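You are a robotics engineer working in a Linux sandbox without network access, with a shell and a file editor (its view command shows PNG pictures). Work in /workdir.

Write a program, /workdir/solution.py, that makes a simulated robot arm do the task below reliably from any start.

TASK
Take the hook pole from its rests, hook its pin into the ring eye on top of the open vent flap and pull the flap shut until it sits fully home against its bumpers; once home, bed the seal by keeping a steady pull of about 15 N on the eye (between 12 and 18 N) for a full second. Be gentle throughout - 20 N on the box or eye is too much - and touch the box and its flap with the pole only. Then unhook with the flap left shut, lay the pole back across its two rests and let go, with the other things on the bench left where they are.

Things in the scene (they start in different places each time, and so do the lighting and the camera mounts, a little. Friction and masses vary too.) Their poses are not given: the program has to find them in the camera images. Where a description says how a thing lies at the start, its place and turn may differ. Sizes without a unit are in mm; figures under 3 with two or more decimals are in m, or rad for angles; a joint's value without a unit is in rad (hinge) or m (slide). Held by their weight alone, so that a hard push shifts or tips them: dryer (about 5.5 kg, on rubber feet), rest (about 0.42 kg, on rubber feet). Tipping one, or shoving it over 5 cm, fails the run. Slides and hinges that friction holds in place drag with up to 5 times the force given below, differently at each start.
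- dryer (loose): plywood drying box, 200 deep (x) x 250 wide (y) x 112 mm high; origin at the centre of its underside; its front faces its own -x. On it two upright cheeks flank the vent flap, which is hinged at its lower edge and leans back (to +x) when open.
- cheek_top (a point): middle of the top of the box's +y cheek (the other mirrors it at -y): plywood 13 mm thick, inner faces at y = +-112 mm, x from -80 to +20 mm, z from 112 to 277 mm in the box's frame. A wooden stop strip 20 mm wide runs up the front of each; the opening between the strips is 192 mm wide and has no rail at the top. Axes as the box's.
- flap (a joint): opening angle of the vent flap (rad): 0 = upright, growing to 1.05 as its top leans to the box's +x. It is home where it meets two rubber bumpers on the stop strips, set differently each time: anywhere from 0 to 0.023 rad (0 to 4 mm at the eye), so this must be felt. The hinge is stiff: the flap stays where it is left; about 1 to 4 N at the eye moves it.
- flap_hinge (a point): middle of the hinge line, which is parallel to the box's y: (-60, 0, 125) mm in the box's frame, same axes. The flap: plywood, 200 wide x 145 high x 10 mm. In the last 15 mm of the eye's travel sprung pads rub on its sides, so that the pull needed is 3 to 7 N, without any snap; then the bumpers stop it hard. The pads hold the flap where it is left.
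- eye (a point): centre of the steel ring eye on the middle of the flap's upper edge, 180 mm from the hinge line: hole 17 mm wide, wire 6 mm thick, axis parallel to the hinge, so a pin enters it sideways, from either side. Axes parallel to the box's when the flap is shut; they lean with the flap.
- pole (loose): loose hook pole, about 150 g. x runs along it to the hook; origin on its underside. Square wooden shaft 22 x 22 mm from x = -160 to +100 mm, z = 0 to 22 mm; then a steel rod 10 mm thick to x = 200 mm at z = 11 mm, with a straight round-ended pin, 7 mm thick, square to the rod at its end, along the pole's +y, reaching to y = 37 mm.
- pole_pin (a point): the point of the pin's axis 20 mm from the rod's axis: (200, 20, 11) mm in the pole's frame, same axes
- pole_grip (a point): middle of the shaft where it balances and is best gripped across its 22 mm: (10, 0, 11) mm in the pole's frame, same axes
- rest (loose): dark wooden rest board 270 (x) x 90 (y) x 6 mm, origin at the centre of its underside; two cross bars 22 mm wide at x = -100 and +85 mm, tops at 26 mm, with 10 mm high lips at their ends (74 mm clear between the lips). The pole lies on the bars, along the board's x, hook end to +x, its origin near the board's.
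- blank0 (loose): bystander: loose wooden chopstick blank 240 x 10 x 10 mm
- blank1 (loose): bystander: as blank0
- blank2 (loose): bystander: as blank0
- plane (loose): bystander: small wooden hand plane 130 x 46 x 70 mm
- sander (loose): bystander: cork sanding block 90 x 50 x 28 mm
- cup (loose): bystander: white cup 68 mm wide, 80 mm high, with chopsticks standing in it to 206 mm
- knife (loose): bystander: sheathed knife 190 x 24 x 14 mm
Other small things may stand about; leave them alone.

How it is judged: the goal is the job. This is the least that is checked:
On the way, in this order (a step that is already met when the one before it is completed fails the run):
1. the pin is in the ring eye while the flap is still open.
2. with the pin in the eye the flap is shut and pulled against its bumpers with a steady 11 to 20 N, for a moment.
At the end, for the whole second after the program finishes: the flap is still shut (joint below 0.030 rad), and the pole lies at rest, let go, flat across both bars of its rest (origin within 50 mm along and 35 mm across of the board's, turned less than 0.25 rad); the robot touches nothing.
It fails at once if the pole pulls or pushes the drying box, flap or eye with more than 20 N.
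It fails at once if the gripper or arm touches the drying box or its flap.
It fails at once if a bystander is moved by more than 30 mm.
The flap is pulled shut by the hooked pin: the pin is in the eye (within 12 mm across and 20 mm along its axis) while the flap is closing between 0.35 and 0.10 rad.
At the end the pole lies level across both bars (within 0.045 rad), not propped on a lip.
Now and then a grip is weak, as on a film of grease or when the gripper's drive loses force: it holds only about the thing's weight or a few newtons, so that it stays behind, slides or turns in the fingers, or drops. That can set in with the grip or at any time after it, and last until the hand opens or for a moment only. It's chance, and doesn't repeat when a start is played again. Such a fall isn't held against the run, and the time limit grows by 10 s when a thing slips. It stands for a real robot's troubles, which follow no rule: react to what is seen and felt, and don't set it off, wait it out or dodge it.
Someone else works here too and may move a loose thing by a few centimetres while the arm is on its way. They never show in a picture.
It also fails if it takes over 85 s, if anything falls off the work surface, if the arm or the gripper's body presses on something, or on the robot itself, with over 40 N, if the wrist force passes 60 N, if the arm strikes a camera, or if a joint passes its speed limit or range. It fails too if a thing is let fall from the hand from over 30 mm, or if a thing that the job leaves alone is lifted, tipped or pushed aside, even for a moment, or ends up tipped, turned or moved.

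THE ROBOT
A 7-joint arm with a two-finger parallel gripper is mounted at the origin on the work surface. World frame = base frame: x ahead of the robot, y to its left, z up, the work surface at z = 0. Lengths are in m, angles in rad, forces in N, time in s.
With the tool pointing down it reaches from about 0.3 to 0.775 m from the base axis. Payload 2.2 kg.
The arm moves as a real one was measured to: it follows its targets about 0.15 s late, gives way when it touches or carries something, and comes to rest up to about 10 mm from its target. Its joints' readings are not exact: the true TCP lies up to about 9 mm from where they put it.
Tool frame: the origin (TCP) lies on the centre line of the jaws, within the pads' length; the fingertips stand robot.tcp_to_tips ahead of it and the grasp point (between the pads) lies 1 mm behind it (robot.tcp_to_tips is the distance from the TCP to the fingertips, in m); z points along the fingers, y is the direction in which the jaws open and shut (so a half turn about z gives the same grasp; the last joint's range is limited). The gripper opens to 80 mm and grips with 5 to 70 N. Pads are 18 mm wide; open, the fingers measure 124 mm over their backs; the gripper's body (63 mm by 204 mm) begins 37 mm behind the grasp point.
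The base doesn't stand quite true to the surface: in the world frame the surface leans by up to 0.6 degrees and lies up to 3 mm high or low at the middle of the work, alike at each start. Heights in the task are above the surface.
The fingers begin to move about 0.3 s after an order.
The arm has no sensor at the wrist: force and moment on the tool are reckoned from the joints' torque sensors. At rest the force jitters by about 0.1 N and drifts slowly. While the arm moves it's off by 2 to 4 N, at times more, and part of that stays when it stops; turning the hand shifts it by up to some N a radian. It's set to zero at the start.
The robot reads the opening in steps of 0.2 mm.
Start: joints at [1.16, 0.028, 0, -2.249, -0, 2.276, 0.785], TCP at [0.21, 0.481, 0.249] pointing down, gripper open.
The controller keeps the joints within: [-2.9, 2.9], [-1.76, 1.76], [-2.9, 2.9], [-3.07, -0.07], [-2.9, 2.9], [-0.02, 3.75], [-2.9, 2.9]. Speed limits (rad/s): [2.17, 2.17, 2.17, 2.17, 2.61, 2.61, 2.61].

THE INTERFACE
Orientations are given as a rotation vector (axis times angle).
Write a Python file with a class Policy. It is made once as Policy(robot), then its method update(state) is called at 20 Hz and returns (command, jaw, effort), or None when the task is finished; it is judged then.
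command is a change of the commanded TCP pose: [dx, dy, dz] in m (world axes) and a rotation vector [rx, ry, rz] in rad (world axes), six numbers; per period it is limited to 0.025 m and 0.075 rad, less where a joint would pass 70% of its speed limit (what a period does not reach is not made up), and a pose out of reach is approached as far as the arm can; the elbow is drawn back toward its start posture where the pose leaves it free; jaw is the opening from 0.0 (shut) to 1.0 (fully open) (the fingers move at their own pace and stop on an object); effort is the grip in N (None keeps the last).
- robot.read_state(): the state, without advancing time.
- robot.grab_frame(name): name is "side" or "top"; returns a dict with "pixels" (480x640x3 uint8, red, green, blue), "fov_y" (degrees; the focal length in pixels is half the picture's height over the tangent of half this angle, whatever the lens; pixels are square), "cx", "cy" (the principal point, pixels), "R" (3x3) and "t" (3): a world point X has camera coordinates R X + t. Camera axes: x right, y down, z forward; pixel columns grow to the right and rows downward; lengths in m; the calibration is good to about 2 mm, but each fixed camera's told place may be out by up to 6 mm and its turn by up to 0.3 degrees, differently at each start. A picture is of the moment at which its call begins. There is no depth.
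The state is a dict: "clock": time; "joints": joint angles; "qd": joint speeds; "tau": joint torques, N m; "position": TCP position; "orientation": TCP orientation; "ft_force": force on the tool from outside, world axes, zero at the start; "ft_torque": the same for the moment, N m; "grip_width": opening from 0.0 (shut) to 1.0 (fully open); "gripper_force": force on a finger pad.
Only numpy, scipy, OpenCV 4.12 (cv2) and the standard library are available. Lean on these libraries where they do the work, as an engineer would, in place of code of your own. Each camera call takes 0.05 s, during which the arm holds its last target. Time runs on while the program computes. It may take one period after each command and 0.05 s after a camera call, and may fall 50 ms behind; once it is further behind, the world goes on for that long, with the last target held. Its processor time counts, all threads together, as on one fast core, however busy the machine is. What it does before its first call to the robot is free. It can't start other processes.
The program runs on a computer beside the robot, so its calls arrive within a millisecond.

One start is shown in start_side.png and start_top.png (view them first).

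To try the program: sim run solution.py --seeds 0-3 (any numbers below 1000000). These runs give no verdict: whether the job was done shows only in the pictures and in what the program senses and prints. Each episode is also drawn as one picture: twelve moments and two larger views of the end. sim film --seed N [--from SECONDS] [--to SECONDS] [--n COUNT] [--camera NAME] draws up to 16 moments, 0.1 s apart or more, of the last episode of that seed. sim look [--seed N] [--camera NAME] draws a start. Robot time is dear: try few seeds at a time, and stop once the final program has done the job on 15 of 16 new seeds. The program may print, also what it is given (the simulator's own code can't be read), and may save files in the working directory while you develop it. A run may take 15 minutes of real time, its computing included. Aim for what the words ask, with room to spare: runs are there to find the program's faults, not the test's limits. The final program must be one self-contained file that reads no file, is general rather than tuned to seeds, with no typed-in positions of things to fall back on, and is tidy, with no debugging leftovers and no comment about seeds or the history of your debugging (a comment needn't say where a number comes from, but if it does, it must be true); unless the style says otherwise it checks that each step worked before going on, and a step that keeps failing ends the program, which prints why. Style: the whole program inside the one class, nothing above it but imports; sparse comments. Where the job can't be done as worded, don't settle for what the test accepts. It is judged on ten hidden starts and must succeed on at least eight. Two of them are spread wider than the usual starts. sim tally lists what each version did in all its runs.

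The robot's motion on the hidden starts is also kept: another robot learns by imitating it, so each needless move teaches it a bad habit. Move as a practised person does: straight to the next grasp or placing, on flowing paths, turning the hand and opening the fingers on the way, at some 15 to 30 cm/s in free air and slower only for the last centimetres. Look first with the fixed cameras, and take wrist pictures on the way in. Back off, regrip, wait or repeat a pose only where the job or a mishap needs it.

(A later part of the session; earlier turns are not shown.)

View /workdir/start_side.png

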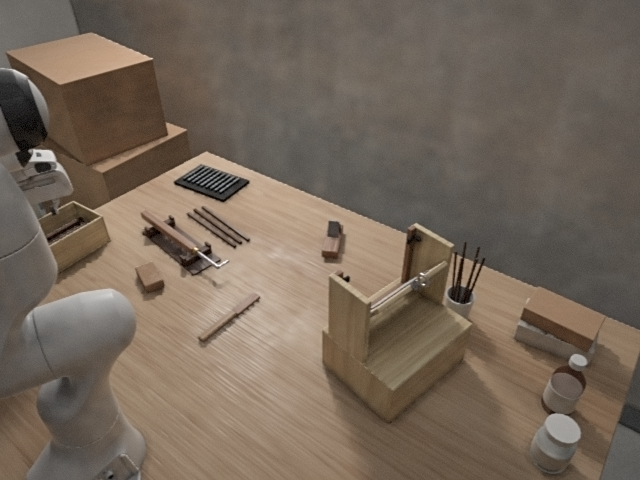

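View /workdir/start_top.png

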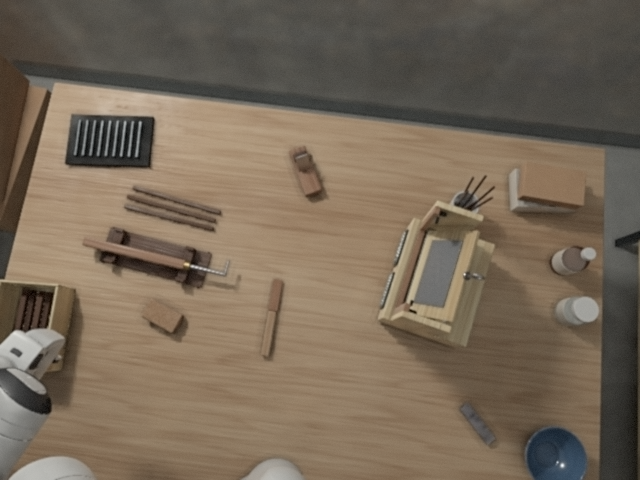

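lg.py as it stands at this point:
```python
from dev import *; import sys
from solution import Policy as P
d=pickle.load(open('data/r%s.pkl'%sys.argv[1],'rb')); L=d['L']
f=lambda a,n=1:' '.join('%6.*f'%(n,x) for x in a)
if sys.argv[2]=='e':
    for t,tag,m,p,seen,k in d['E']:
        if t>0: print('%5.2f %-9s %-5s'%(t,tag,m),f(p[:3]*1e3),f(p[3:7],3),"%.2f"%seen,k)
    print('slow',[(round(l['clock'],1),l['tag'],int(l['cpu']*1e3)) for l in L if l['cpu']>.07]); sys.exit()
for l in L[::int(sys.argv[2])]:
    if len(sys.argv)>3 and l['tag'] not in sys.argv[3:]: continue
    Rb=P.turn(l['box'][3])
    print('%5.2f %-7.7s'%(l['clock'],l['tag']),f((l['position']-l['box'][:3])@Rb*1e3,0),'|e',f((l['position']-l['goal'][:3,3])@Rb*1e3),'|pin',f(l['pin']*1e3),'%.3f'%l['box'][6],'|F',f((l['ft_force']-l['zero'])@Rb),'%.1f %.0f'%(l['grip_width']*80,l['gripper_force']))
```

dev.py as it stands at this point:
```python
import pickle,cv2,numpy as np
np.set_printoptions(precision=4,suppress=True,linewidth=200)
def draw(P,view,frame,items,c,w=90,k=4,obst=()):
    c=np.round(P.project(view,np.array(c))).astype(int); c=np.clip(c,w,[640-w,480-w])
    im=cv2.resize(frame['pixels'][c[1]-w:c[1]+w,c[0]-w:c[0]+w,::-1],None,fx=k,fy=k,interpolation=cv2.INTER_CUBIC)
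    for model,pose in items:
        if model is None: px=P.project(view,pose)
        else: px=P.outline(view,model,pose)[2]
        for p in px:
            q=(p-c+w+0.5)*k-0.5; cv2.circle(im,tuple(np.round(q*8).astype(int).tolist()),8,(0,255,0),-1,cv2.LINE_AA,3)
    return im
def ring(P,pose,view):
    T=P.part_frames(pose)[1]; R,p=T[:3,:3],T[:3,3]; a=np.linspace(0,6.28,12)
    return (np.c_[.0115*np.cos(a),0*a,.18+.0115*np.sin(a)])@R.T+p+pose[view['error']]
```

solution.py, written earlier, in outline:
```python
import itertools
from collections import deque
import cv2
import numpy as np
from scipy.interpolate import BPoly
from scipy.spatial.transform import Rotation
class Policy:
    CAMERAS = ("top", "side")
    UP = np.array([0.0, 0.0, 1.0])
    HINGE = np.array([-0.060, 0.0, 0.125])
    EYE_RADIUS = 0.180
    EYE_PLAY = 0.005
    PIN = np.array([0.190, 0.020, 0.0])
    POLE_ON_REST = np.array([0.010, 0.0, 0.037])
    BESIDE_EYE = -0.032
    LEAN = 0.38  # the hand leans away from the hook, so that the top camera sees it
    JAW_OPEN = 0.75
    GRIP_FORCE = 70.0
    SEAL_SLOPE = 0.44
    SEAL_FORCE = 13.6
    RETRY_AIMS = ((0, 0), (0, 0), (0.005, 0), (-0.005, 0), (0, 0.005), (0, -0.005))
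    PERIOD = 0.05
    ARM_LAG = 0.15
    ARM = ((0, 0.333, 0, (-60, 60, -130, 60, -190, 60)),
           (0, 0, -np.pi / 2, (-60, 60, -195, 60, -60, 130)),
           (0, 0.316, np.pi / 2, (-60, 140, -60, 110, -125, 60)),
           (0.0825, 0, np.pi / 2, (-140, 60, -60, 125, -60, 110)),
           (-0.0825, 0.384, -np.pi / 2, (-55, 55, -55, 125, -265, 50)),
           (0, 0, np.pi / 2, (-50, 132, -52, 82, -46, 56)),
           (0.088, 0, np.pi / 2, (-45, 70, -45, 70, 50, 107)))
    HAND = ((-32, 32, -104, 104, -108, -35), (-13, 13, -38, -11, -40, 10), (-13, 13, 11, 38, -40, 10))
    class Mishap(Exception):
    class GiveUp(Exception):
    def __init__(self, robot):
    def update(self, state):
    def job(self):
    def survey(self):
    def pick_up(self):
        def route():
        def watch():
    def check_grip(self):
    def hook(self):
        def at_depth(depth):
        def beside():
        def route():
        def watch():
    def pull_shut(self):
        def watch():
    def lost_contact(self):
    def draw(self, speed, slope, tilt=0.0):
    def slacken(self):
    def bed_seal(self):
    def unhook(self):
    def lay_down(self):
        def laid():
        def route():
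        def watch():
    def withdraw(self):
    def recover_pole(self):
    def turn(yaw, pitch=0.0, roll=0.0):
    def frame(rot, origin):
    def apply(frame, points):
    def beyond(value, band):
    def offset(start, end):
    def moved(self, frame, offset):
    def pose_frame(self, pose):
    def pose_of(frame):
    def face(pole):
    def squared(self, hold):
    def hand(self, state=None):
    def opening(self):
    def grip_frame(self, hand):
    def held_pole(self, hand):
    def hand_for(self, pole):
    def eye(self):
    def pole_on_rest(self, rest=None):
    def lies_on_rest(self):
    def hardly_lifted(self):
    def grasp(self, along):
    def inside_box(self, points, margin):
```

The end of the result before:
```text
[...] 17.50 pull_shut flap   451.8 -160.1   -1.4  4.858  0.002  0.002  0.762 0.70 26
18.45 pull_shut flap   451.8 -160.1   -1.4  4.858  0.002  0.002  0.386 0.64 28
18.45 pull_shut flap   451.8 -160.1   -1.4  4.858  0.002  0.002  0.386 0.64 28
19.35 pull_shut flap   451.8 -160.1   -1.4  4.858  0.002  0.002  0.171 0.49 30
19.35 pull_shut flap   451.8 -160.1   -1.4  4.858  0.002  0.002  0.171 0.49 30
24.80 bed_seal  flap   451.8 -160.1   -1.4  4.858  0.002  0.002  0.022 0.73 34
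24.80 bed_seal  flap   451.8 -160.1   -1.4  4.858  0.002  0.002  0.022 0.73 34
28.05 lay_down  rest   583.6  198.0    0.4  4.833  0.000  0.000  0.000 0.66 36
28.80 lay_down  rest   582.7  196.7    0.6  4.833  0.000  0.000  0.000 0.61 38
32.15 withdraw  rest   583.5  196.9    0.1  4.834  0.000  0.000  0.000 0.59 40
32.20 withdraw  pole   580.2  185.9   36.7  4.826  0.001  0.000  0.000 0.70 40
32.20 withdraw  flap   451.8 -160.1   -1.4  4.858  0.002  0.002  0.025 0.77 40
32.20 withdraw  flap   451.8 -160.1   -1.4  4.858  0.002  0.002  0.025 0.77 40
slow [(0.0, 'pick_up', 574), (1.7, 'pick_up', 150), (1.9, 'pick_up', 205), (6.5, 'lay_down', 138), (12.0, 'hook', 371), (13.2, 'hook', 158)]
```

```bash
cd /workdir && export OMP_NUM_THREADS=1; python3 lg.py 32468 3 | awk '$1>4 && $1<13'; python3 lg.py 32468 e | awk '$1>5&&$1<16' | grep 'pole  *-\?[0-9]*\.'; for i in 10659 80025 74796 53733 28913 8602 54464; do python3 lg.py $i e | tail -1; done
```

```text
 4.12 pick_up   -332    186     38 |e    2.1   -0.3    1.6 |pin    0.0    0.0    0.0 0.781 |F   -0.2   -0.1    0.4 57.8 0
 4.28 pick_up   -333    186     37 |e    1.2    0.1    0.0 |pin    0.0    0.0    0.0 0.781 |F   -0.0   -0.1    0.3 44.3 0
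 4.42 pick_up   -334    186     36 |e    0.3    0.5   -0.1 |pin    0.0    0.0    0.0 0.781 |F   -0.2    0.1    0.6 29.6 0
 4.58 hook      -334    187     36 |e    1.1    0.7   -3.6 |pin -210.3  194.6 -215.9 0.781 |F   -0.1   -0.1    0.3 21.2 70
 4.72 hook      -335    187     37 |e    4.6    1.0  -17.9 |pin -210.8  195.0 -215.8 0.781 |F    0.0   -0.3   -1.6 21.2 70
 4.88 hook      -339    191     41 |e    7.7    5.5  -39.4 |pin -214.6  200.0 -212.9 0.781 |F   -0.1    0.5   -3.1 21.2 70
 5.03 hook      -346    198     57 |e    8.9   13.0  -57.7 |pin -222.0  206.7 -198.1 0.781 |F    0.2    0.6   -3.3 21.2 70
 5.17 check_g   -355    200     92 |e    4.4   17.2  -47.9 |pin -231.5  208.2 -164.4 0.781 |F    0.3    1.4   -2.5 21.7 17
 5.42 check_g   -365    195    143 |e   -5.0   12.5    3.2 |pin -241.0  202.5 -114.8 0.780 |F   -0.2    0.0    0.7 21.4 70
 5.58 lay_dow   -362    189    137 |e   -1.8    5.8   -3.7 |pin -237.4  195.8 -125.5 0.780 |F   -0.3    0.6   -1.9 21.4 70
 5.72 lay_dow   -361    186    135 |e    2.4    2.9  -17.3 |pin -236.1  192.7 -127.9 0.780 |F   -1.0    0.7   -1.8 21.4 70
 5.88 lay_dow   -362    187    139 |e    7.8    3.6  -37.1 |pin -237.3  194.4 -123.8 0.780 |F    0.1    0.3   -3.6 21.4 70
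 6.03 lay_dow   -367    190    159 |e   12.1    3.9  -51.2 |pin -242.7  197.7 -105.4 0.780 |F    0.8    0.1   -3.2 21.4 70
 6.17 lay_dow   -378    193    195 |e   11.5    1.3  -50.2 |pin -253.3  201.5  -69.5 0.780 |F    0.2   -0.3   -2.0 21.4 70
 6.33 lay_dow   -388    194    236 |e    5.9  -23.6  -27.1 |pin -264.3  206.0  -29.6 0.780 |F    0.1   -1.0   -2.4 21.4 70
 6.67 lay_dow   -390    212    260 |e  -17.9    8.9   53.3 |pin -266.5  232.1   -2.9 0.780 |F    0.7   -0.3   -0.9 21.4 70
 6.83 lay_dow   -380    210    225 |e  -21.9   19.7   51.7 |pin -257.0  229.7  -38.8 0.780 |F   -1.5    1.2   -0.2 21.4 70
 6.97 lay_dow   -360    195    177 |e  -12.1   10.7   33.3 |pin -237.0  211.6  -85.6 0.780 |F    0.6   -0.2   -3.4 21.4 70
 7.12 lay_dow   -348    185    148 |e  -13.3    3.9   53.2 |pin -224.9  200.0 -113.5 0.780 |F    1.1    1.3   -0.8 21.4 70
 7.38 lay_dow   -335    175    101 |e   -6.5   -5.0   29.5 |pin -211.9  191.4 -159.3 0.780 |F    1.2    0.3   -1.9 21.4 70
 7.53 lay_dow   -329    175     76 |e   -2.6   -5.2   14.6 |pin -205.3  191.2 -187.1 0.780 |F    1.3    0.7   -1.9 21.4 70
 7.67 lay_dow   -325    175     62 |e   -0.4   -4.9    7.0 |pin -201.6  191.5 -200.7 0.780 |F    0.7    0.8   -1.6 21.4 70
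 7.83 lay_dow   -324    175     57 |e   -0.2   -5.0    5.3 |pin -200.6  191.4 -204.8 0.780 |F    0.1    0.8   -0.8 21.4 70
 7.97 lay_dow   -324    176     55 |e   -0.0   -3.9    6.5 |pin -200.2  192.4 -206.2 0.780 |F   -0.2    0.8   -1.3 21.4 70
 8.12 lay_dow   -323    177     53 |e    0.3   -2.4    8.2 |pin -199.9  193.9 -207.9 0.780 |F    0.1    0.3   -1.0 21.4 70
 8.28 lay_dow   -323    178     49 |e    0.3   -1.3    8.2 |pin -199.9  195.1 -211.4 0.780 |F   -0.0    0.7   -1.2 21.4 70
 8.43 lay_dow   -324    179     45 |e    0.2   -0.7    7.2 |pin -200.0  195.8 -215.8 0.780 |F    0.2    0.1   -1.4 21.4 70
 8.57 lay_dow   -324    179     40 |e    0.2   -0.1    6.6 |pin -200.0  196.4 -220.0 0.780 |F    0.4   -0.2   -0.2 21.4 70
 8.72 lay_dow   -324    180     40 |e    0.2    0.8    0.2 |pin    0.0    0.0    0.0 0.780 |F    0.4   -0.7    0.5 21.4 70
 8.88 lay_dow   -324    182     40 |e    0.2    1.9    1.0 |pin    0.0    0.0    0.0 0.780 |F    0.9    0.1   -1.5 21.4 70
 9.03 lay_dow   -324    182     41 |e    0.1    2.2    1.2 |pin    0.0    0.0    0.0 0.780 |F    0.7   -0.0   -0.4 27.4 0
 9.18 pick_up   -324    182     41 |e    0.0    1.9    1.6 |pin    0.0    0.0    0.0 0.780 |F    0.5    0.1   -0.5 41.9 0
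 9.38 pick_up   -324    182     41 |e    0.0    1.7    2.8 |pin    0.0    0.0    0.0 0.780 |F    0.4   -0.1   -0.3 58.8 0
 9.57 pick_up   -322    184     41 |e    1.4    3.6    3.4 |pin    0.0    0.0    0.0 0.780 |F    0.2    0.1    0.2 60.0 0
 9.82 pick_up   -321    183     38 |e    2.3    2.1    0.8 |pin    0.0    0.0    0.0 0.780 |F   -0.0   -0.3   -0.3 60.0 0
 9.97 pick_up   -322    182     37 |e    2.0    1.4   -0.2 |pin    0.0    0.0    0.0 0.780 |F   -0.1    0.2   -0.4 60.0 0
10.12 pick_up   -322    182     37 |e    1.1    1.0   -0.6 |pin    0.0    0.0    0.0 0.780 |F   -0.3    0.2    0.0 60.0 0
10.28 pick_up   -323    182     37 |e    0.6    0.8   -0.7 |pin    0.0    0.0    0.0 0.780 |F   -0.3    0.3   -0.3 49.3 0
10.43 pick_up   -323    182     37 |e    0.4    0.7   -0.8 |pin    0.0    0.0    0.0 0.780 |F   -0.2    0.3   -0.4 34.6 0
10.57 hook      -323    182     36 |e    0.7    0.7   -2.0 |pin -200.2  197.5 -215.7 0.780 |F   -0.0    0.0   -0.3 21.2 70
10.72 hook      -323    182     36 |e    4.0    0.7  -12.7 |pin -200.2  197.5 -215.7 0.780 |F    0.5   -0.2    0.7 21.2 70
10.88 hook      -325    182     38 |e    9.0    1.2  -33.1 |pin -201.8  198.3 -214.8 0.780 |F    0.6   -0.3   -2.3 21.5 31
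11.03 hook      -333    187     51 |e   10.5    6.4  -52.3 |pin -209.8  204.4 -203.1 0.780 |F   -0.2   -0.7   -2.6 21.5 30
11.18 hook      -343    190     81 |e    9.0   12.1  -58.6 |pin -220.2  208.4 -173.1 0.780 |F    0.3    0.4   -2.4 21.5 30
11.32 hook      -354    190    122 |e    4.8   16.4  -56.4 |pin -230.7  207.1 -132.6 0.780 |F   -0.9    1.2   -1.8 21.7 30
11.47 hook      -361    187    163 |e   -0.5   21.6  -55.3 |pin -238.3  202.7  -93.5 0.780 |F    0.5    1.3   -0.9 21.7 30
11.68 hook      -364    178    217 |e  -14.6   38.6  -64.6 |pin -241.2  193.0  -44.6 0.780 |F   -0.2    0.2   -1.3 21.7 30
11.88 hook      -358    159    266 |e  -25.8   42.6  -46.4 |pin -235.7  174.8   -2.4 0.780 |F   -0.8   -0.2   -1.2 21.7 30
12.38 hook      -280    160    321 |e   16.8    9.2    9.0 |pin -171.9  159.4   -7.5 0.780 |F   -0.8   -0.1   -2.3 21.7 30
12.53 hook      -291    154    314 |e    9.8   22.9    0.9 |pin -181.9  156.0  -13.6 0.780 |F    1.6    1.8   -0.2 21.7 30
12.68 hook      -313    142    303 |e  -23.9   35.2  -18.1 |pin -201.3  148.7  -17.5 0.780 |F   -2.8   -0.5   -2.1 21.7 30
12.82 hook      -308    125    307 |e  -40.1   47.9  -23.1 |pin -194.9  134.9   -8.5 0.780 |F   -2.1    1.0   -2.1 21.7 30
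12.97 hook      -285     99    323 |e  -53.6   63.2  -15.2 |pin -171.3  107.2    8.6 0.780 |F   -1.1   -0.1   -1.3 21.7 30
 5.42 check_grip pole     0.7   -0.0   -8.1  0.002 -0.008  0.001  0.000 0.64 8
 5.47 check_grip pole     0.2    0.2   -8.7  0.001 -0.003  0.001  0.000 0.64 8
 5.53 check_grip pole     0.1    0.2   -7.8  0.000  0.005  0.001  0.000 0.63 8
 6.67 lay_down  pole    -0.2    0.3   -5.6  0.004  0.016  0.001  0.000 0.69 10
 6.72 lay_down  pole    -0.3    1.2   -6.6  0.001  0.012  0.001  0.000 0.69 10
 6.78 lay_down  pole    -0.3    1.0   -6.3  0.001  0.014  0.001  0.000 0.69 10
 7.38 lay_down  pole    -0.3    1.4   -7.3  0.001  0.020  0.000  0.000 0.59 12
 7.42 lay_down  pole    -0.3    1.4   -6.7  0.001  0.028  0.000  0.000 0.60 12
 7.47 lay_down  pole    -0.2    1.2   -5.3  0.001  0.034  0.000  0.000 0.60 12
 9.53 pick_up   pole   584.6  186.0   36.9  4.827  0.000  0.000  0.000 0.67 14
 9.82 pick_up   pole   585.0  186.6   36.7  4.827 -0.000  0.000  0.000 0.66 16
11.82 hook      pole     0.6   -4.0   -5.0 -0.006  0.023 -0.000  0.000 0.32 18
11.88 hook      pole    -5.9   -3.0   -9.9 -0.005  0.030 -0.000  0.000 0.38 18
11.93 hook      pole     0.5   -3.6  -10.0 -0.005  0.028 -0.000  0.000 0.34 18
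11.97 hook      pole    -0.9   -0.4   -3.6  0.004  0.249  0.000  0.000 0.64 18
13.40 hook      pole    -1.0   -0.1   -1.9  0.005  0.247  0.002  0.000 0.66 20
13.45 hook      pole    -1.2   -0.2   -1.7  0.006  0.248  0.002  0.000 0.66 20
13.50 hook      pole    -1.1   -0.2   -1.2  0.006  0.250  0.002  0.000 0.64 20
14.90 hook      pole    -1.4    0.6   -3.9  0.004  0.235  0.001  0.000 0.63 22
14.95 hook      pole    -0.7    0.7   -1.0  0.001  0.254  0.002  0.000 0.65 22
15.00 hook      pole    -0.7    0.7   -0.9  0.002  0.255  0.002  0.000 0.64 22
15.45 hook      pole    -0.7    0.9   -1.1  0.001  0.254  0.002  0.000 0.66 24
15.50 hook      pole    -0.7    0.9   -1.0  0.001  0.255  0.002  0.000 0.66 24
15.55 hook      pole    -0.6    0.8   -0.8  0.001  0.256  0.002  0.000 0.66 24
slow [(0.0, 'pick_up', 786), (2.6, 'pick_up', 148), (2.8, 'pick_up', 178), (5.9, 'hook', 177), (20.4, 'lay_down', 109)]
slow [(0.0, 'pick_up', 830)]
slow [(0.0, 'pick_up', 695)]
slow [(0.0, 'pick_up', 826)]
slow [(0.0, 'pick_up', 790), (9.7, 'pick_up', 127), (10.0, 'pick_up', 122)]
slow [(0.0, 'pick_up', 680), (18.8, 'pick_up', 93), (19.1, 'pick_up', 93), (37.9, '', 116)]
slow [(0.0, 'pick_up', 825), (22.1, 'pick_up', 103)]
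```

```bash
cd /workdir && export OMP_NUM_THREADS=1; cp data/r32468.pkl data/weak21.pkl; python3 - <<'E'
from dev import *; import glob
from solution import Policy as P
for fn in sorted(glob.glob('data/r*.pkl')):
    L=pickle.load(open(fn,'rb'))['L']
    g=[(round(l['clock'],1),int(l['gripper_force'])) for l in L if l['pin'].any() and l['gripper_force']<62]
    print(fn,len(g),g[:3],g[-2:])
L=pickle.load(open('data/r32468.pkl','rb'))['L']
for l in L:
    if 11.6<l['clock']<13.1 or 4.9<l['clock']<5.6:
        R=P.turn(l['box'][3]); b=l['box'][:3]
        print('%.2f'%l['clock'],*[np.round((x-b)@R*1e3) for x in (l['position'],l['goal'][:3,3],l['target'][:3,3])],np.round(l['trim'],3),np.round(l['gripper_force']),int(l['cpu']*1e3))
print([(round(l['clock'],1),int(l['gripper_force'])) for l in L[::10] if l['clock']>10])
E
```

```bash
cd /workdir && sim film --seed 21 --from 10.5 --to 14 --n 12 --camera side
```

```text
data/r105740.pkl 0 [] []
data/r10659.pkl 95 [(4.9, 40), (5.0, 36), (5.0, 35)] [(10.0, 35), (10.1, 35)]
data/r18822.pkl 0 [] []
data/r19332.pkl 0 [] []
data/r28913.pkl 57 [(5.6, 4), (5.6, 4), (5.7, 4)] [(8.6, 4), (8.7, 4)]
data/r32468.pkl 115 [(5.2, 16), (10.8, 35), (10.8, 30)] [(17.2, 30), (17.3, 30)]
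data/r33315.pkl 0 [] []
data/r48345.pkl 0 [] []
data/r4910.pkl 0 [] []
data/r53733.pkl 2 [(3.9, 4), (3.9, 4)] [(3.9, 4), (3.9, 4)]
data/r54464.pkl 98 [(15.7, 4), (15.8, 4), (15.8, 4)] [(20.9, 4), (20.9, 4)]
data/r74796.pkl 0 [] []
data/r79297.pkl 0 [] []
data/r80025.pkl 0 [] []
data/r85412.pkl 0 [] []
data/r8602.pkl 228 [(4.3, 56), (4.4, 54), (4.4, 54)] [(17.8, 4), (17.8, 4)]
data/r87517.pkl 0 [] []
data/r98988.pkl 0 [] []
4.92 [-341.  194.   44.] [-349.  186.   91.] [-350.  192.   88.] [ 0.006  0.001 -0.003 -0.002  0.     0.003] 70.0 0
4.97 [-343.  196.   50.] [-352.  185.  103.] [-353.  191.  100.] [ 0.006  0.001 -0.003 -0.002  0.     0.003] 70.0 0
5.03 [-346.  198.   57.] [-355.  185.  115.] [-355.  191.  113.] [ 0.006  0.001 -0.002 -0.002  0.     0.003] 70.0 1
5.08 [-349.  199.   67.] [-358.  184.  127.] [-358.  190.  125.] [ 0.006  0.001 -0.002 -0.002  0.     0.003] 70.0 0
5.12 [-352.  200.   79.] [-360.  183.  140.] [-360.  189.  138.] [ 0.006  0.001 -0.002 -0.002  0.     0.003] 70.0 0
5.17 [-355.  200.   92.] [-360.  183.  140.] [-360.  188.  138.] [ 0.005  0.001 -0.002 -0.002  0.     0.003] 17.0 0
5.22 [-359.  200.  106.] [-360.  183.  140.] [-360.  188.  138.] [ 0.005  0.001 -0.001 -0.002  0.     0.003] 70.0 6
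5.33 [-364.  199.  132.] [-360.  183.  140.] [-360.  188.  139.] [ 0.005  0.001 -0.001 -0.002  0.     0.003] 70.0 8
5.42 [-365.  195.  143.] [-360.  183.  140.] [-359.  186.  139.] [ 0.004  0.    -0.001 -0.002  0.     0.003] 70.0 42
5.47 [-364.  193.  142.] [-360.  183.  140.] [-359.  185.  139.] [ 0.003 -0.001 -0.001 -0.002  0.     0.003] 70.0 15
5.53 [-363.  191.  140.] [-360.  183.  140.] [-359.  185.  139.] [ 0.002 -0.001 -0.001 -0.002  0.     0.003] 70.0 15
5.58 [-362.  189.  137.] [-360.  183.  141.] [-359.  184.  141.] [ 0.002 -0.001 -0.    -0.002  0.     0.003] 70.0 0
11.68 [-364.  178.  217.] [-349.  139.  282.] [-352.  138.  280.] [-0.002  0.002 -0.001 -0.002 -0.001  0.003] 30.0 6
11.78 [-362.  170.  243.] [-344.  132.  293.] [-346.  131.  292.] [-0.002  0.002 -0.001 -0.002 -0.001  0.003] 30.0 17
11.82 [-360.  165.  255.] [-339.  125.  303.] [-340.  123.  302.] [-0.002  0.002 -0.001 -0.002 -0.001  0.003] 30.0 9
11.88 [-358.  159.  266.] [-332.  117.  312.] [-334.  115.  312.] [-0.002  0.001 -0.    -0.001 -0.001  0.003] 30.0 10
11.93 [-354.  153.  277.] [-325.  109.  320.] [-327.  106.  320.] [-0.002  0.001 -0.    -0.001 -0.001  0.003] 30.0 11
11.97 [-301.  203.  289.] [-291.  157.  315.] [-293.  155.  315.] [-0.003  0.001 -0.    -0.001 -0.001  0.003] 30.0 371
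12.38 [-280.  160.  321.] [-297.  151.  312.] [-300.  149.  312.] [-0.003  0.003 -0.    -0.001 -0.001  0.003] 30.0 0
12.43 [-281.  159.  320.] [-300.  145.  311.] [-305.  142.  311.] [-0.003  0.004 -0.001 -0.001 -0.001  0.003] 30.0 0
12.47 [-284.  158.  317.] [-301.  138.  312.] [-306.  136.  311.] [-0.004  0.004 -0.    -0.001 -0.001  0.003] 30.0 0
12.53 [-291.  154.  314.] [-300.  132.  313.] [-305.  129.  313.] [-0.004  0.004 -0.    -0.001 -0.001  0.003] 30.0 0
12.57 [-299.  150.  310.] [-298.  124.  315.] [-303.  122.  315.] [-0.004  0.004 -0.    -0.001 -0.001  0.003] 30.0 0
12.62 [-307.  146.  306.] [-294.  116.  318.] [-299.  113.  318.] [-0.004  0.004  0.    -0.001 -0.001  0.003] 30.0 0
12.68 [-313.  142.  303.] [-289.  107.  321.] [-293.  104.  322.] [-0.004  0.004  0.    -0.001 -0.001  0.003] 30.0 0
12.72 [-315.  137.  303.] [-282.   97.  325.] [-287.   94.  325.] [-0.004  0.004  0.    -0.001 -0.001  0.003] 30.0 1
12.78 [-313.  132.  304.] [-275.   87.  328.] [-280.   84.  328.] [-0.004  0.004  0.001 -0.001 -0.001  0.003] 30.0 0
12.82 [-308.  125.  307.] [-268.   77.  330.] [-272.   74.  331.] [-0.004  0.003  0.001 -0.001 -0.001  0.003] 30.0 0
12.88 [-301.  117.  312.] [-260.   68.  333.] [-264.   64.  334.] [-0.004  0.003  0.001 -0.001 -0.001  0.003] 30.0 0
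12.93 [-293.  108.  318.] [-248.   54.  336.] [-252.   50.  337.] [-0.004  0.003  0.001 -0.001 -0.001  0.003] 30.0 1
12.97 [-285.   99.  323.] [-231.   35.  338.] [-236.   33.  339.] [-0.004  0.003  0.001 -0.001 -0.001  0.003] 30.0 5
13.07 [-266.   77.  331.] [-218.   22.  339.] [-222.   18.  340.] [-0.004  0.003  0.001 -0.001 -0.001  0.003] 30.0 6
[(10.2, 0), (10.7, 69), (11.2, 30), (11.8, 30), (12.7, 30), (13.4, 30), (13.9, 30), (14.4, 30), (15.0, 30), (15.6, 30), (16.1, 30), (16.6, 30), (17.1, 30), (17.7, 69), (18.2, 69), (18.8, 69), (19.4, 70), (20.0, 70), (20.5, 69), (21.0, 69), (21.5, 69), (22.0, 70), (22.5, 70), (23.0, 70), (23.5, 70), (24.0, 70), (24.5, 70), (25.1, 70), (25.6, 69), (26.1, 69), (26.6, 69), (27.1, 69), (27.6, 69), (28.2, 69), (28.8, 69), (29.3, 69), (29.8, 69), (30.3, 69), (30.8, 0), (31.3, 0), (31.8, 0)]
```

```text
picture: /workdir/pics/part_3_21.png
```

```bash
cd /workdir && export OMP_NUM_THREADS=1; for i in 10659 8602; do python3 lg.py $i e | grep 'pole  *-\?[0-9]\?[0-9]\.' | awk 'NR%3==0'; done; python3 lg.py 10659 2 | awk '($1>4&&$1<5.4)||($1>9.4&&$1<10.8)'; python3 lg.py 8602 2 | awk '($1>3.7&&$1<4.9)||($1>8.5&&$1<11.4)';  python3 lg.py 32468 2 | awk '($1>16.4&&$1<18)'; python3 lg.py 32468 e | grep 'pole  *-\?[0-9]\?[0-9]\.' | awk '$1>15'
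```

View /workdir/pics/part_3_21.png

```text
 6.17 hook      pole    -0.4   -3.9    5.5  0.002  0.020 -0.000  0.000 0.57 8
 7.02 hook      pole    -2.1   -1.4   -0.3  0.002 -0.010  0.001  0.000 0.66 10
 8.32 hook      pole    -1.6   -0.9    0.8  0.004 -0.008  0.001  0.000 0.61 12
13.17 bed_seal  pole    -2.5   -3.7    0.8 -0.001  0.008  0.001  0.000 0.65 18
20.58 lay_down  pole    -1.7   -3.3    3.2  0.003  0.028 -0.000  0.000 0.65 22
21.33 lay_down  pole    -1.6   -5.1    0.2  0.006  0.020 -0.000  0.000 0.62 24
 5.42 hook      pole    -2.7    2.7    1.1  0.000  0.010  0.000  0.000 0.66 8
 6.17 hook      pole    -3.9    3.4   -1.7  0.001  0.004  0.001  0.000 0.64 10
 7.47 hook      pole    -2.5    1.5   -0.8  0.007  0.003  0.002  0.000 0.64 12
 8.12 hook      pole    -2.2    1.4    0.2  0.007  0.009  0.002  0.000 0.63 14
13.78 check_grip pole     4.9    2.2   -2.8  0.004  0.025  0.002  0.000 0.56 20
15.93 lay_down  pole    -2.1    2.4    1.7  0.004  0.005  0.000  0.000 0.67 22
16.57 lay_down  pole     0.1    2.4    1.0  0.007 -0.011 -0.000  0.000 0.62 24
21.07 hook      pole     0.0    1.9   -1.8  0.002  0.031  0.000  0.000 0.63 30
21.77 hook      pole    -1.3    1.8   -1.0  0.004  0.020  0.001  0.000 0.65 32
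22.98 hook      pole    -2.3    0.3    1.0  0.004  0.028  0.001  0.000 0.69 34
26.32 bed_seal  pole    -2.7    1.0    0.6  0.004  0.033  0.001  0.000 0.60 38
34.08 lay_down  pole    -1.1    0.7    4.6  0.004  0.042  0.000  0.000 0.62 42
34.73 lay_down  pole    -4.4    2.7   -1.6  0.001  0.056  0.000  0.000 0.58 44
 4.08 pick_up   -407    -36     41 |e    4.7   -1.7    5.3 |pin    0.0    0.0    0.0 0.703 |F    0.8   -2.4   -1.0 60.0 0
 4.17 pick_up   -407    -36     39 |e    4.0   -1.3    4.2 |pin    0.0    0.0    0.0 0.703 |F    0.7   -2.0   -0.6 60.0 0
 4.28 pick_up   -408    -36     38 |e    3.3   -0.9    2.4 |pin    0.0    0.0    0.0 0.703 |F    0.8   -1.6   -0.7 60.0 0
 4.38 pick_up   -409    -35     36 |e    2.4   -0.6    0.9 |pin    0.0    0.0    0.0 0.703 |F    0.4   -1.8   -0.2 53.8 0
 4.47 pick_up   -410    -35     35 |e    1.4   -0.3    0.1 |pin    0.0    0.0    0.0 0.703 |F    0.5   -1.9   -0.4 44.3 0
 4.58 pick_up   -411    -35     35 |e    0.5    0.1   -0.2 |pin    0.0    0.0    0.0 0.703 |F    0.6   -1.7   -0.5 34.6 0
 4.67 pick_up   -411    -34     35 |e   -0.0    0.4   -0.2 |pin    0.0    0.0    0.0 0.703 |F    0.4   -1.2   -0.6 24.5 0
 4.78 hook      -412    -34     35 |e   -0.1    0.5   -4.0 |pin -281.1    7.6 -225.8 0.703 |F    0.3   -0.6    0.8 21.2 70
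 4.88 hook      -412    -34     35 |e   -0.1    0.7  -12.7 |pin -281.2    7.6 -225.8 0.703 |F    0.4   -0.1   -0.8 21.2 70
 4.97 hook      -412    -33     36 |e   -0.6    1.4  -25.8 |pin -282.0    8.4 -225.3 0.703 |F    0.5   -0.5   -1.8 21.5 36
 5.08 hook      -377    -94     38 |e   -1.0    3.4  -41.4 |pin -251.6  -33.4 -223.2 0.703 |F    0.4   -0.4   -2.7 21.5 36
 5.17 hook      -380    -91     48 |e   -0.8    5.7  -55.3 |pin -255.1  -30.5 -215.2 0.703 |F    0.2   -0.4   -3.4 21.5 36
 5.28 hook      -384    -88     66 |e   -1.3    7.1  -61.9 |pin -258.1  -28.8 -197.5 0.703 |F    0.4   -0.5   -3.9 21.5 36
 5.38 hook      -388    -87     92 |e   -4.0    7.1  -62.0 |pin -262.0  -28.7 -172.6 0.703 |F   -0.6    0.0   -2.4 21.5 36
 9.42 hook      -127    -26    309 |e    2.0   -5.5    2.3 |pin    2.0   -7.1    2.2 0.693 |F    0.6   -0.2    1.4 21.5 36
 9.52 hook      -127    -22    309 |e    2.0   -2.3    1.6 |pin    2.2   -2.9    2.2 0.693 |F   -0.2   -0.1    1.1 21.5 36
 9.62 pull_sh   -127    -19    308 |e    2.4    0.9    0.2 |pin   -1.9    0.2    5.5 0.723 |F    0.0    0.1    0.8 21.5 36
 9.72 pull_sh   -128    -17    308 |e    3.7    2.9   -1.8 |pin   -2.0    2.2    5.4 0.722 |F    0.0    0.4    0.6 21.5 36
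 9.82 pull_sh   -128    -16    308 |e    5.6    4.1   -3.7 |pin   -2.0    3.3    5.4 0.718 |F    0.4   -0.0    0.5 21.5 36
 9.92 pull_sh   -129    -15    309 |e    7.6    5.6   -5.4 |pin   -1.9    4.8    5.6 0.708 |F    0.4   -0.1    0.8 21.5 36
10.02 pull_sh   -132    -14    311 |e    9.5    8.0   -7.2 |pin   -2.1    6.8    5.5 0.691 |F    1.3   -0.3    0.1 21.5 36
10.12 pull_sh   -134    -13    313 |e   13.0   11.0   -7.2 |pin   -2.1    8.8    5.6 0.675 |F    4.3   -0.6   -0.6 21.4 70
10.22 pull_sh   -134    -12    313 |e   21.7   15.2  -12.8 |pin   -1.8    9.2    5.9 0.671 |F    7.5   -0.4   -1.7 21.2 70
10.42 pull_sh   -144    -13    316 |e   20.0   16.8   -8.3 |pin   -3.4    8.7    4.0 0.617 |F    7.6    0.2   -0.8 21.2 70
10.52 pull_sh   -150    -14    320 |e   20.4   17.7   -1.0 |pin   -3.5    8.1    3.9 0.577 |F    8.1    1.0   -1.1 21.2 70
10.62 pull_sh   -157    -16    320 |e   19.9   17.0    3.9 |pin   -3.4    6.4    4.2 0.536 |F    7.7    1.8   -1.1 21.2 70
10.72 pull_sh   -165    -20    319 |e   18.5   14.3    7.0 |pin   -3.0    3.3    5.1 0.491 |F    7.0    1.4   -0.6 21.2 70
 3.73 pick_up   -334     -8     38 |e    2.3   -0.1    1.7 |pin    0.0    0.0    0.0 0.769 |F   -0.1    1.1    1.1 57.8 0
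 3.83 pick_up   -335     -7     37 |e    1.9    0.4    0.6 |pin    0.0    0.0    0.0 0.769 |F   -0.3    0.8    1.3 49.3 0
 3.92 pick_up   -335     -7     36 |e    1.3    0.7    0.1 |pin    0.0    0.0    0.0 0.769 |F   -0.3    0.9    1.6 39.4 0
 4.03 pick_up   -336     -7     36 |e    0.7    0.8   -0.0 |pin    0.0    0.0    0.0 0.769 |F    0.8    0.4    1.3 29.6 0
 4.12 hook      -336     -7     36 |e    0.5    0.7   -1.3 |pin -232.6   81.4 -218.3 0.769 |F   -0.2    0.2   -0.9 21.4 70
 4.22 hook      -336     -7     36 |e    1.7    0.7   -7.4 |pin -232.7   81.4 -218.3 0.769 |F    0.3   -0.0    0.7 21.2 70
 4.33 hook      -337     -7     36 |e    3.4    1.0  -18.1 |pin -233.3   81.8 -218.1 0.769 |F    0.1    0.6   -2.0 21.4 56
 4.42 hook      -339     -5     38 |e    4.1    2.5  -32.7 |pin -235.9   83.6 -217.0 0.769 |F   -0.2    0.4   -1.9 21.4 54
 4.53 hook      -344     -2     43 |e    3.1    5.7  -48.6 |pin -241.0   87.1 -212.8 0.769 |F   -1.1   -0.1   -3.0 21.4 54
 4.62 hook      -349      1     56 |e    2.3    8.0  -60.5 |pin -246.2   89.9 -200.6 0.769 |F   -0.8   -0.0   -4.0 21.4 54
 4.72 hook      -355      4     77 |e    1.0    9.1  -64.5 |pin -251.4   91.4 -179.0 0.769 |F   -1.1    0.6   -4.3 21.4 54
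 4.83 hook      -360      6    105 |e   -0.7    9.6  -62.9 |pin -256.3   92.8 -150.8 0.769 |F   -1.8   -0.2   -4.0 21.4 54
 8.53 hook      -112    -50    309 |e   -0.6   -9.6   -3.5 |pin    0.2  -29.1   -1.6 0.769 |F    0.1   -0.1   -0.4 21.4 54
 8.62 hook      -112    -47    309 |e   -0.3  -10.1   -3.5 |pin    0.5  -25.5   -1.7 0.769 |F    0.5   -0.3   -0.3 21.4 54
 8.72 hook      -112    -42    310 |e   -0.2   -9.5   -3.1 |pin    0.5  -20.8   -1.3 0.769 |F    0.4    0.1   -0.8 21.4 54
 8.82 hook      -112    -37    310 |e   -0.3   -8.6   -2.7 |pin    0.4  -15.8   -0.9 0.769 |F    0.7    0.8   -0.5 21.4 54
 8.93 hook      -112    -32    310 |e   -0.4   -6.9   -2.7 |pin    0.3  -10.9   -0.8 0.769 |F    0.3    1.1   -0.7 21.4 54
 9.03 hook      -112    -27    310 |e   -0.5   -4.4   -2.7 |pin    0.2   -6.3   -0.7 0.769 |F    0.4    0.8   -0.7 21.4 54
 9.12 hook      -113    -23    310 |e   -0.6   -1.7   -2.8 |pin    0.2   -2.4   -0.8 0.769 |F    0.2    0.9   -0.5 21.4 54
 9.22 pull_sh   -113    -20    310 |e   -0.0    1.3   -3.5 |pin   -3.9    0.5    3.1 0.800 |F    0.6    0.8   -0.9 21.4 54
 9.32 pull_sh   -113    -19    310 |e    1.3    3.1   -5.1 |pin   -4.0    2.2    3.0 0.800 |F    0.7    0.8   -0.8 21.4 54
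 9.43 pull_sh   -114    -18    310 |e    2.9    4.1   -7.0 |pin   -4.3    3.0    2.8 0.795 |F    0.8    0.5   -0.7 21.4 54
 9.53 pull_sh   -115    -17    311 |e    4.3    5.2   -9.0 |pin   -4.6    3.9    2.4 0.784 |F    1.5    0.3   -0.7 21.4 54
 9.62 pull_sh   -117    -16    313 |e    6.4    7.1  -11.1 |pin   -4.7    5.5    2.3 0.768 |F    3.1    0.0   -0.8 21.4 54
 9.72 pull_sh   -119    -15    314 |e   10.5    9.3  -12.4 |pin   -4.4    6.8    2.6 0.757 |F    4.9    0.2   -1.5 21.4 70
 9.82 pull_sh   -119    -15    316 |e   18.3   12.6  -17.4 |pin   -3.9    7.5    3.1 0.749 |F    7.8   -0.5   -2.7 21.2 70
10.03 pull_sh   -128    -16    320 |e   17.2   13.3  -11.1 |pin   -4.6    7.4    2.3 0.692 |F    7.2   -0.5   -2.4 21.2 70
10.12 pull_sh   -134    -17    323 |e   18.1   14.1   -4.9 |pin   -4.9    6.9    1.8 0.655 |F    8.4    1.5   -2.5 21.2 70
10.22 pull_sh   -142    -19    323 |e   16.6   13.1   -0.4 |pin   -5.9    5.8    0.1 0.611 |F    8.3    2.8   -1.5 21.2 70
10.32 pull_sh   -150    -22    323 |e   15.3   10.9    2.9 |pin   -5.6    3.9    0.3 0.565 |F    7.6    3.0   -1.5 21.2 70
10.43 pull_sh   -157    -25    320 |e   14.6    8.2    4.0 |pin   -5.5    1.5    0.4 0.526 |F    7.3    2.6   -1.0 21.2 70
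10.53 pull_sh   -163    -27    315 |e   14.7    6.2    3.4 |pin   -5.6   -0.4    0.1 0.496 |F    7.4    1.7   -1.1 21.2 70
10.62 pull_sh   -169    -28    310 |e   15.1    5.5    2.1 |pin   -5.5   -1.4    0.1 0.467 |F    7.2    2.3   -1.0 21.2 70
10.72 pull_sh   -174    -28    306 |e   19.8    5.6   -0.2 |pin   -5.4   -1.6    0.2 0.435 |F    6.0    2.6   -0.9 21.2 70
10.93 pull_sh   -186    -27    300 |e   15.5    6.5    0.9 |pin   -5.2   -1.4    0.3 0.368 |F    7.3    2.3   -1.6 21.2 70
11.03 pull_sh   -191    -27    299 |e   16.1    6.6    5.2 |pin   -4.9   -1.8    1.2 0.337 |F    8.0    2.6   -0.5 21.2 70
11.12 pull_sh   -197    -28    295 |e   15.9    5.5    6.7 |pin   -4.8   -2.8    1.4 0.304 |F    6.6    2.3    0.1 21.2 70
11.22 check_g   -203    -29    289 |e    7.1    4.2    1.6 |pin  -10.9   -4.2    3.2 0.304 |F    6.6    1.5    0.9 21.9 5
11.32 check_g   -208    -29    283 |e   -0.4    4.1   -3.4 |pin  -16.4   -4.1    4.1 0.304 |F    5.3    1.0    0.7 21.9 5
16.50 hook      -113    -24    311 |e   -0.4   -2.4   -2.3 |pin    0.3   -4.4   -0.5 0.778 |F    0.0   -0.5   -0.0 21.7 30
16.60 pull_sh   -113    -21    310 |e   -0.0    0.6   -2.8 |pin   -3.6   -1.0    3.4 0.811 |F    0.1   -0.7   -0.0 21.7 30
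16.70 pull_sh   -113    -18    310 |e    1.2    3.0   -4.1 |pin   -3.6    1.1    3.4 0.813 |F    0.2   -0.5    0.3 21.7 30
16.80 pull_sh   -113    -17    310 |e    2.9    4.2   -6.1 |pin   -3.7    2.2    3.4 0.813 |F    0.0   -0.9    0.4 21.7 30
16.90 pull_sh   -114    -16    311 |e    4.8    5.3   -8.2 |pin   -3.8    3.2    3.3 0.807 |F    0.1   -1.0    0.2 21.7 30
17.00 pull_sh   -116    -15    312 |e    6.5    7.3  -10.6 |pin   -4.2    4.9    2.9 0.794 |F   -0.3   -0.4   -0.0 21.7 30
17.10 pull_sh   -118    -13    314 |e    8.3   10.6  -13.1 |pin   -4.7    7.4    2.3 0.777 |F    0.4   -0.4   -0.1 21.7 30
17.20 pull_sh   -120    -12    316 |e   11.6   14.5  -13.3 |pin   -4.8    9.8    2.1 0.761 |F    1.6   -1.5    0.1 21.7 30
17.30 pull_sh   -123    -11    318 |e   17.9   19.8  -15.9 |pin   -5.0   11.0    1.8 0.740 |F    2.5   -0.5   -0.2 21.7 30
17.50 pull_sh   -130    -13    322 |e   19.6   20.6   -8.6 |pin   -4.3   10.4    2.6 0.688 |F    6.3    1.1   -3.5 21.4 70
17.60 pull_sh   -136    -15    325 |e   20.8   21.7   -3.8 |pin   -4.6    9.9    2.1 0.653 |F    7.6    1.3   -2.3 21.4 70
17.70 pull_sh   -145    -16    324 |e   18.3   22.2   -0.9 |pin   -6.0    8.9   -0.0 0.606 |F    7.2    2.5   -0.4 21.4 70
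17.80 pull_sh   -153    -19    322 |e   16.1   21.4    0.6 |pin   -6.3    6.8   -0.8 0.561 |F    7.6    1.8   -0.1 21.4 70
17.90 pull_sh   -161    -22    318 |e   14.9   19.3    1.3 |pin   -6.2    4.1   -1.0 0.521 |F    7.6    1.0   -0.6 21.4 70
15.45 hook      pole    -0.7    0.9   -1.1  0.001  0.254  0.002  0.000 0.66 24
15.50 hook      pole    -0.7    0.9   -1.0  0.001  0.255  0.002  0.000 0.66 24
15.55 hook      pole    -0.6    0.8   -0.8  0.001  0.256  0.002  0.000 0.66 24
19.90 bed_seal  pole     1.4    0.7   -1.9 -0.003  0.255  0.002  0.000 0.56 32
19.95 bed_seal  pole     3.5   -3.9    0.5 -0.002  0.256  0.001  0.000 0.60 32
20.00 bed_seal  pole     1.6    0.4   -0.9 -0.002  0.262  0.002  0.000 0.56 32
28.10 lay_down  pole     1.8    1.3   -0.8  0.003  0.246  0.002  0.000 0.63 36
28.15 lay_down  pole     1.7    1.2   -0.7  0.003  0.247  0.002  0.000 0.63 36
28.20 lay_down  pole    -6.1    1.4    0.9  0.004  0.264  0.001  0.000 0.54 36
28.85 lay_down  pole     0.9    0.4   -6.2  0.002  0.240 -0.000  0.000 0.66 38
28.90 lay_down  pole     1.4   -0.4   -5.4  0.002  0.243 -0.000  0.000 0.67 38
28.95 lay_down  pole     1.5   -0.6   -5.1  0.001  0.244 -0.000  0.000 0.66 38
```

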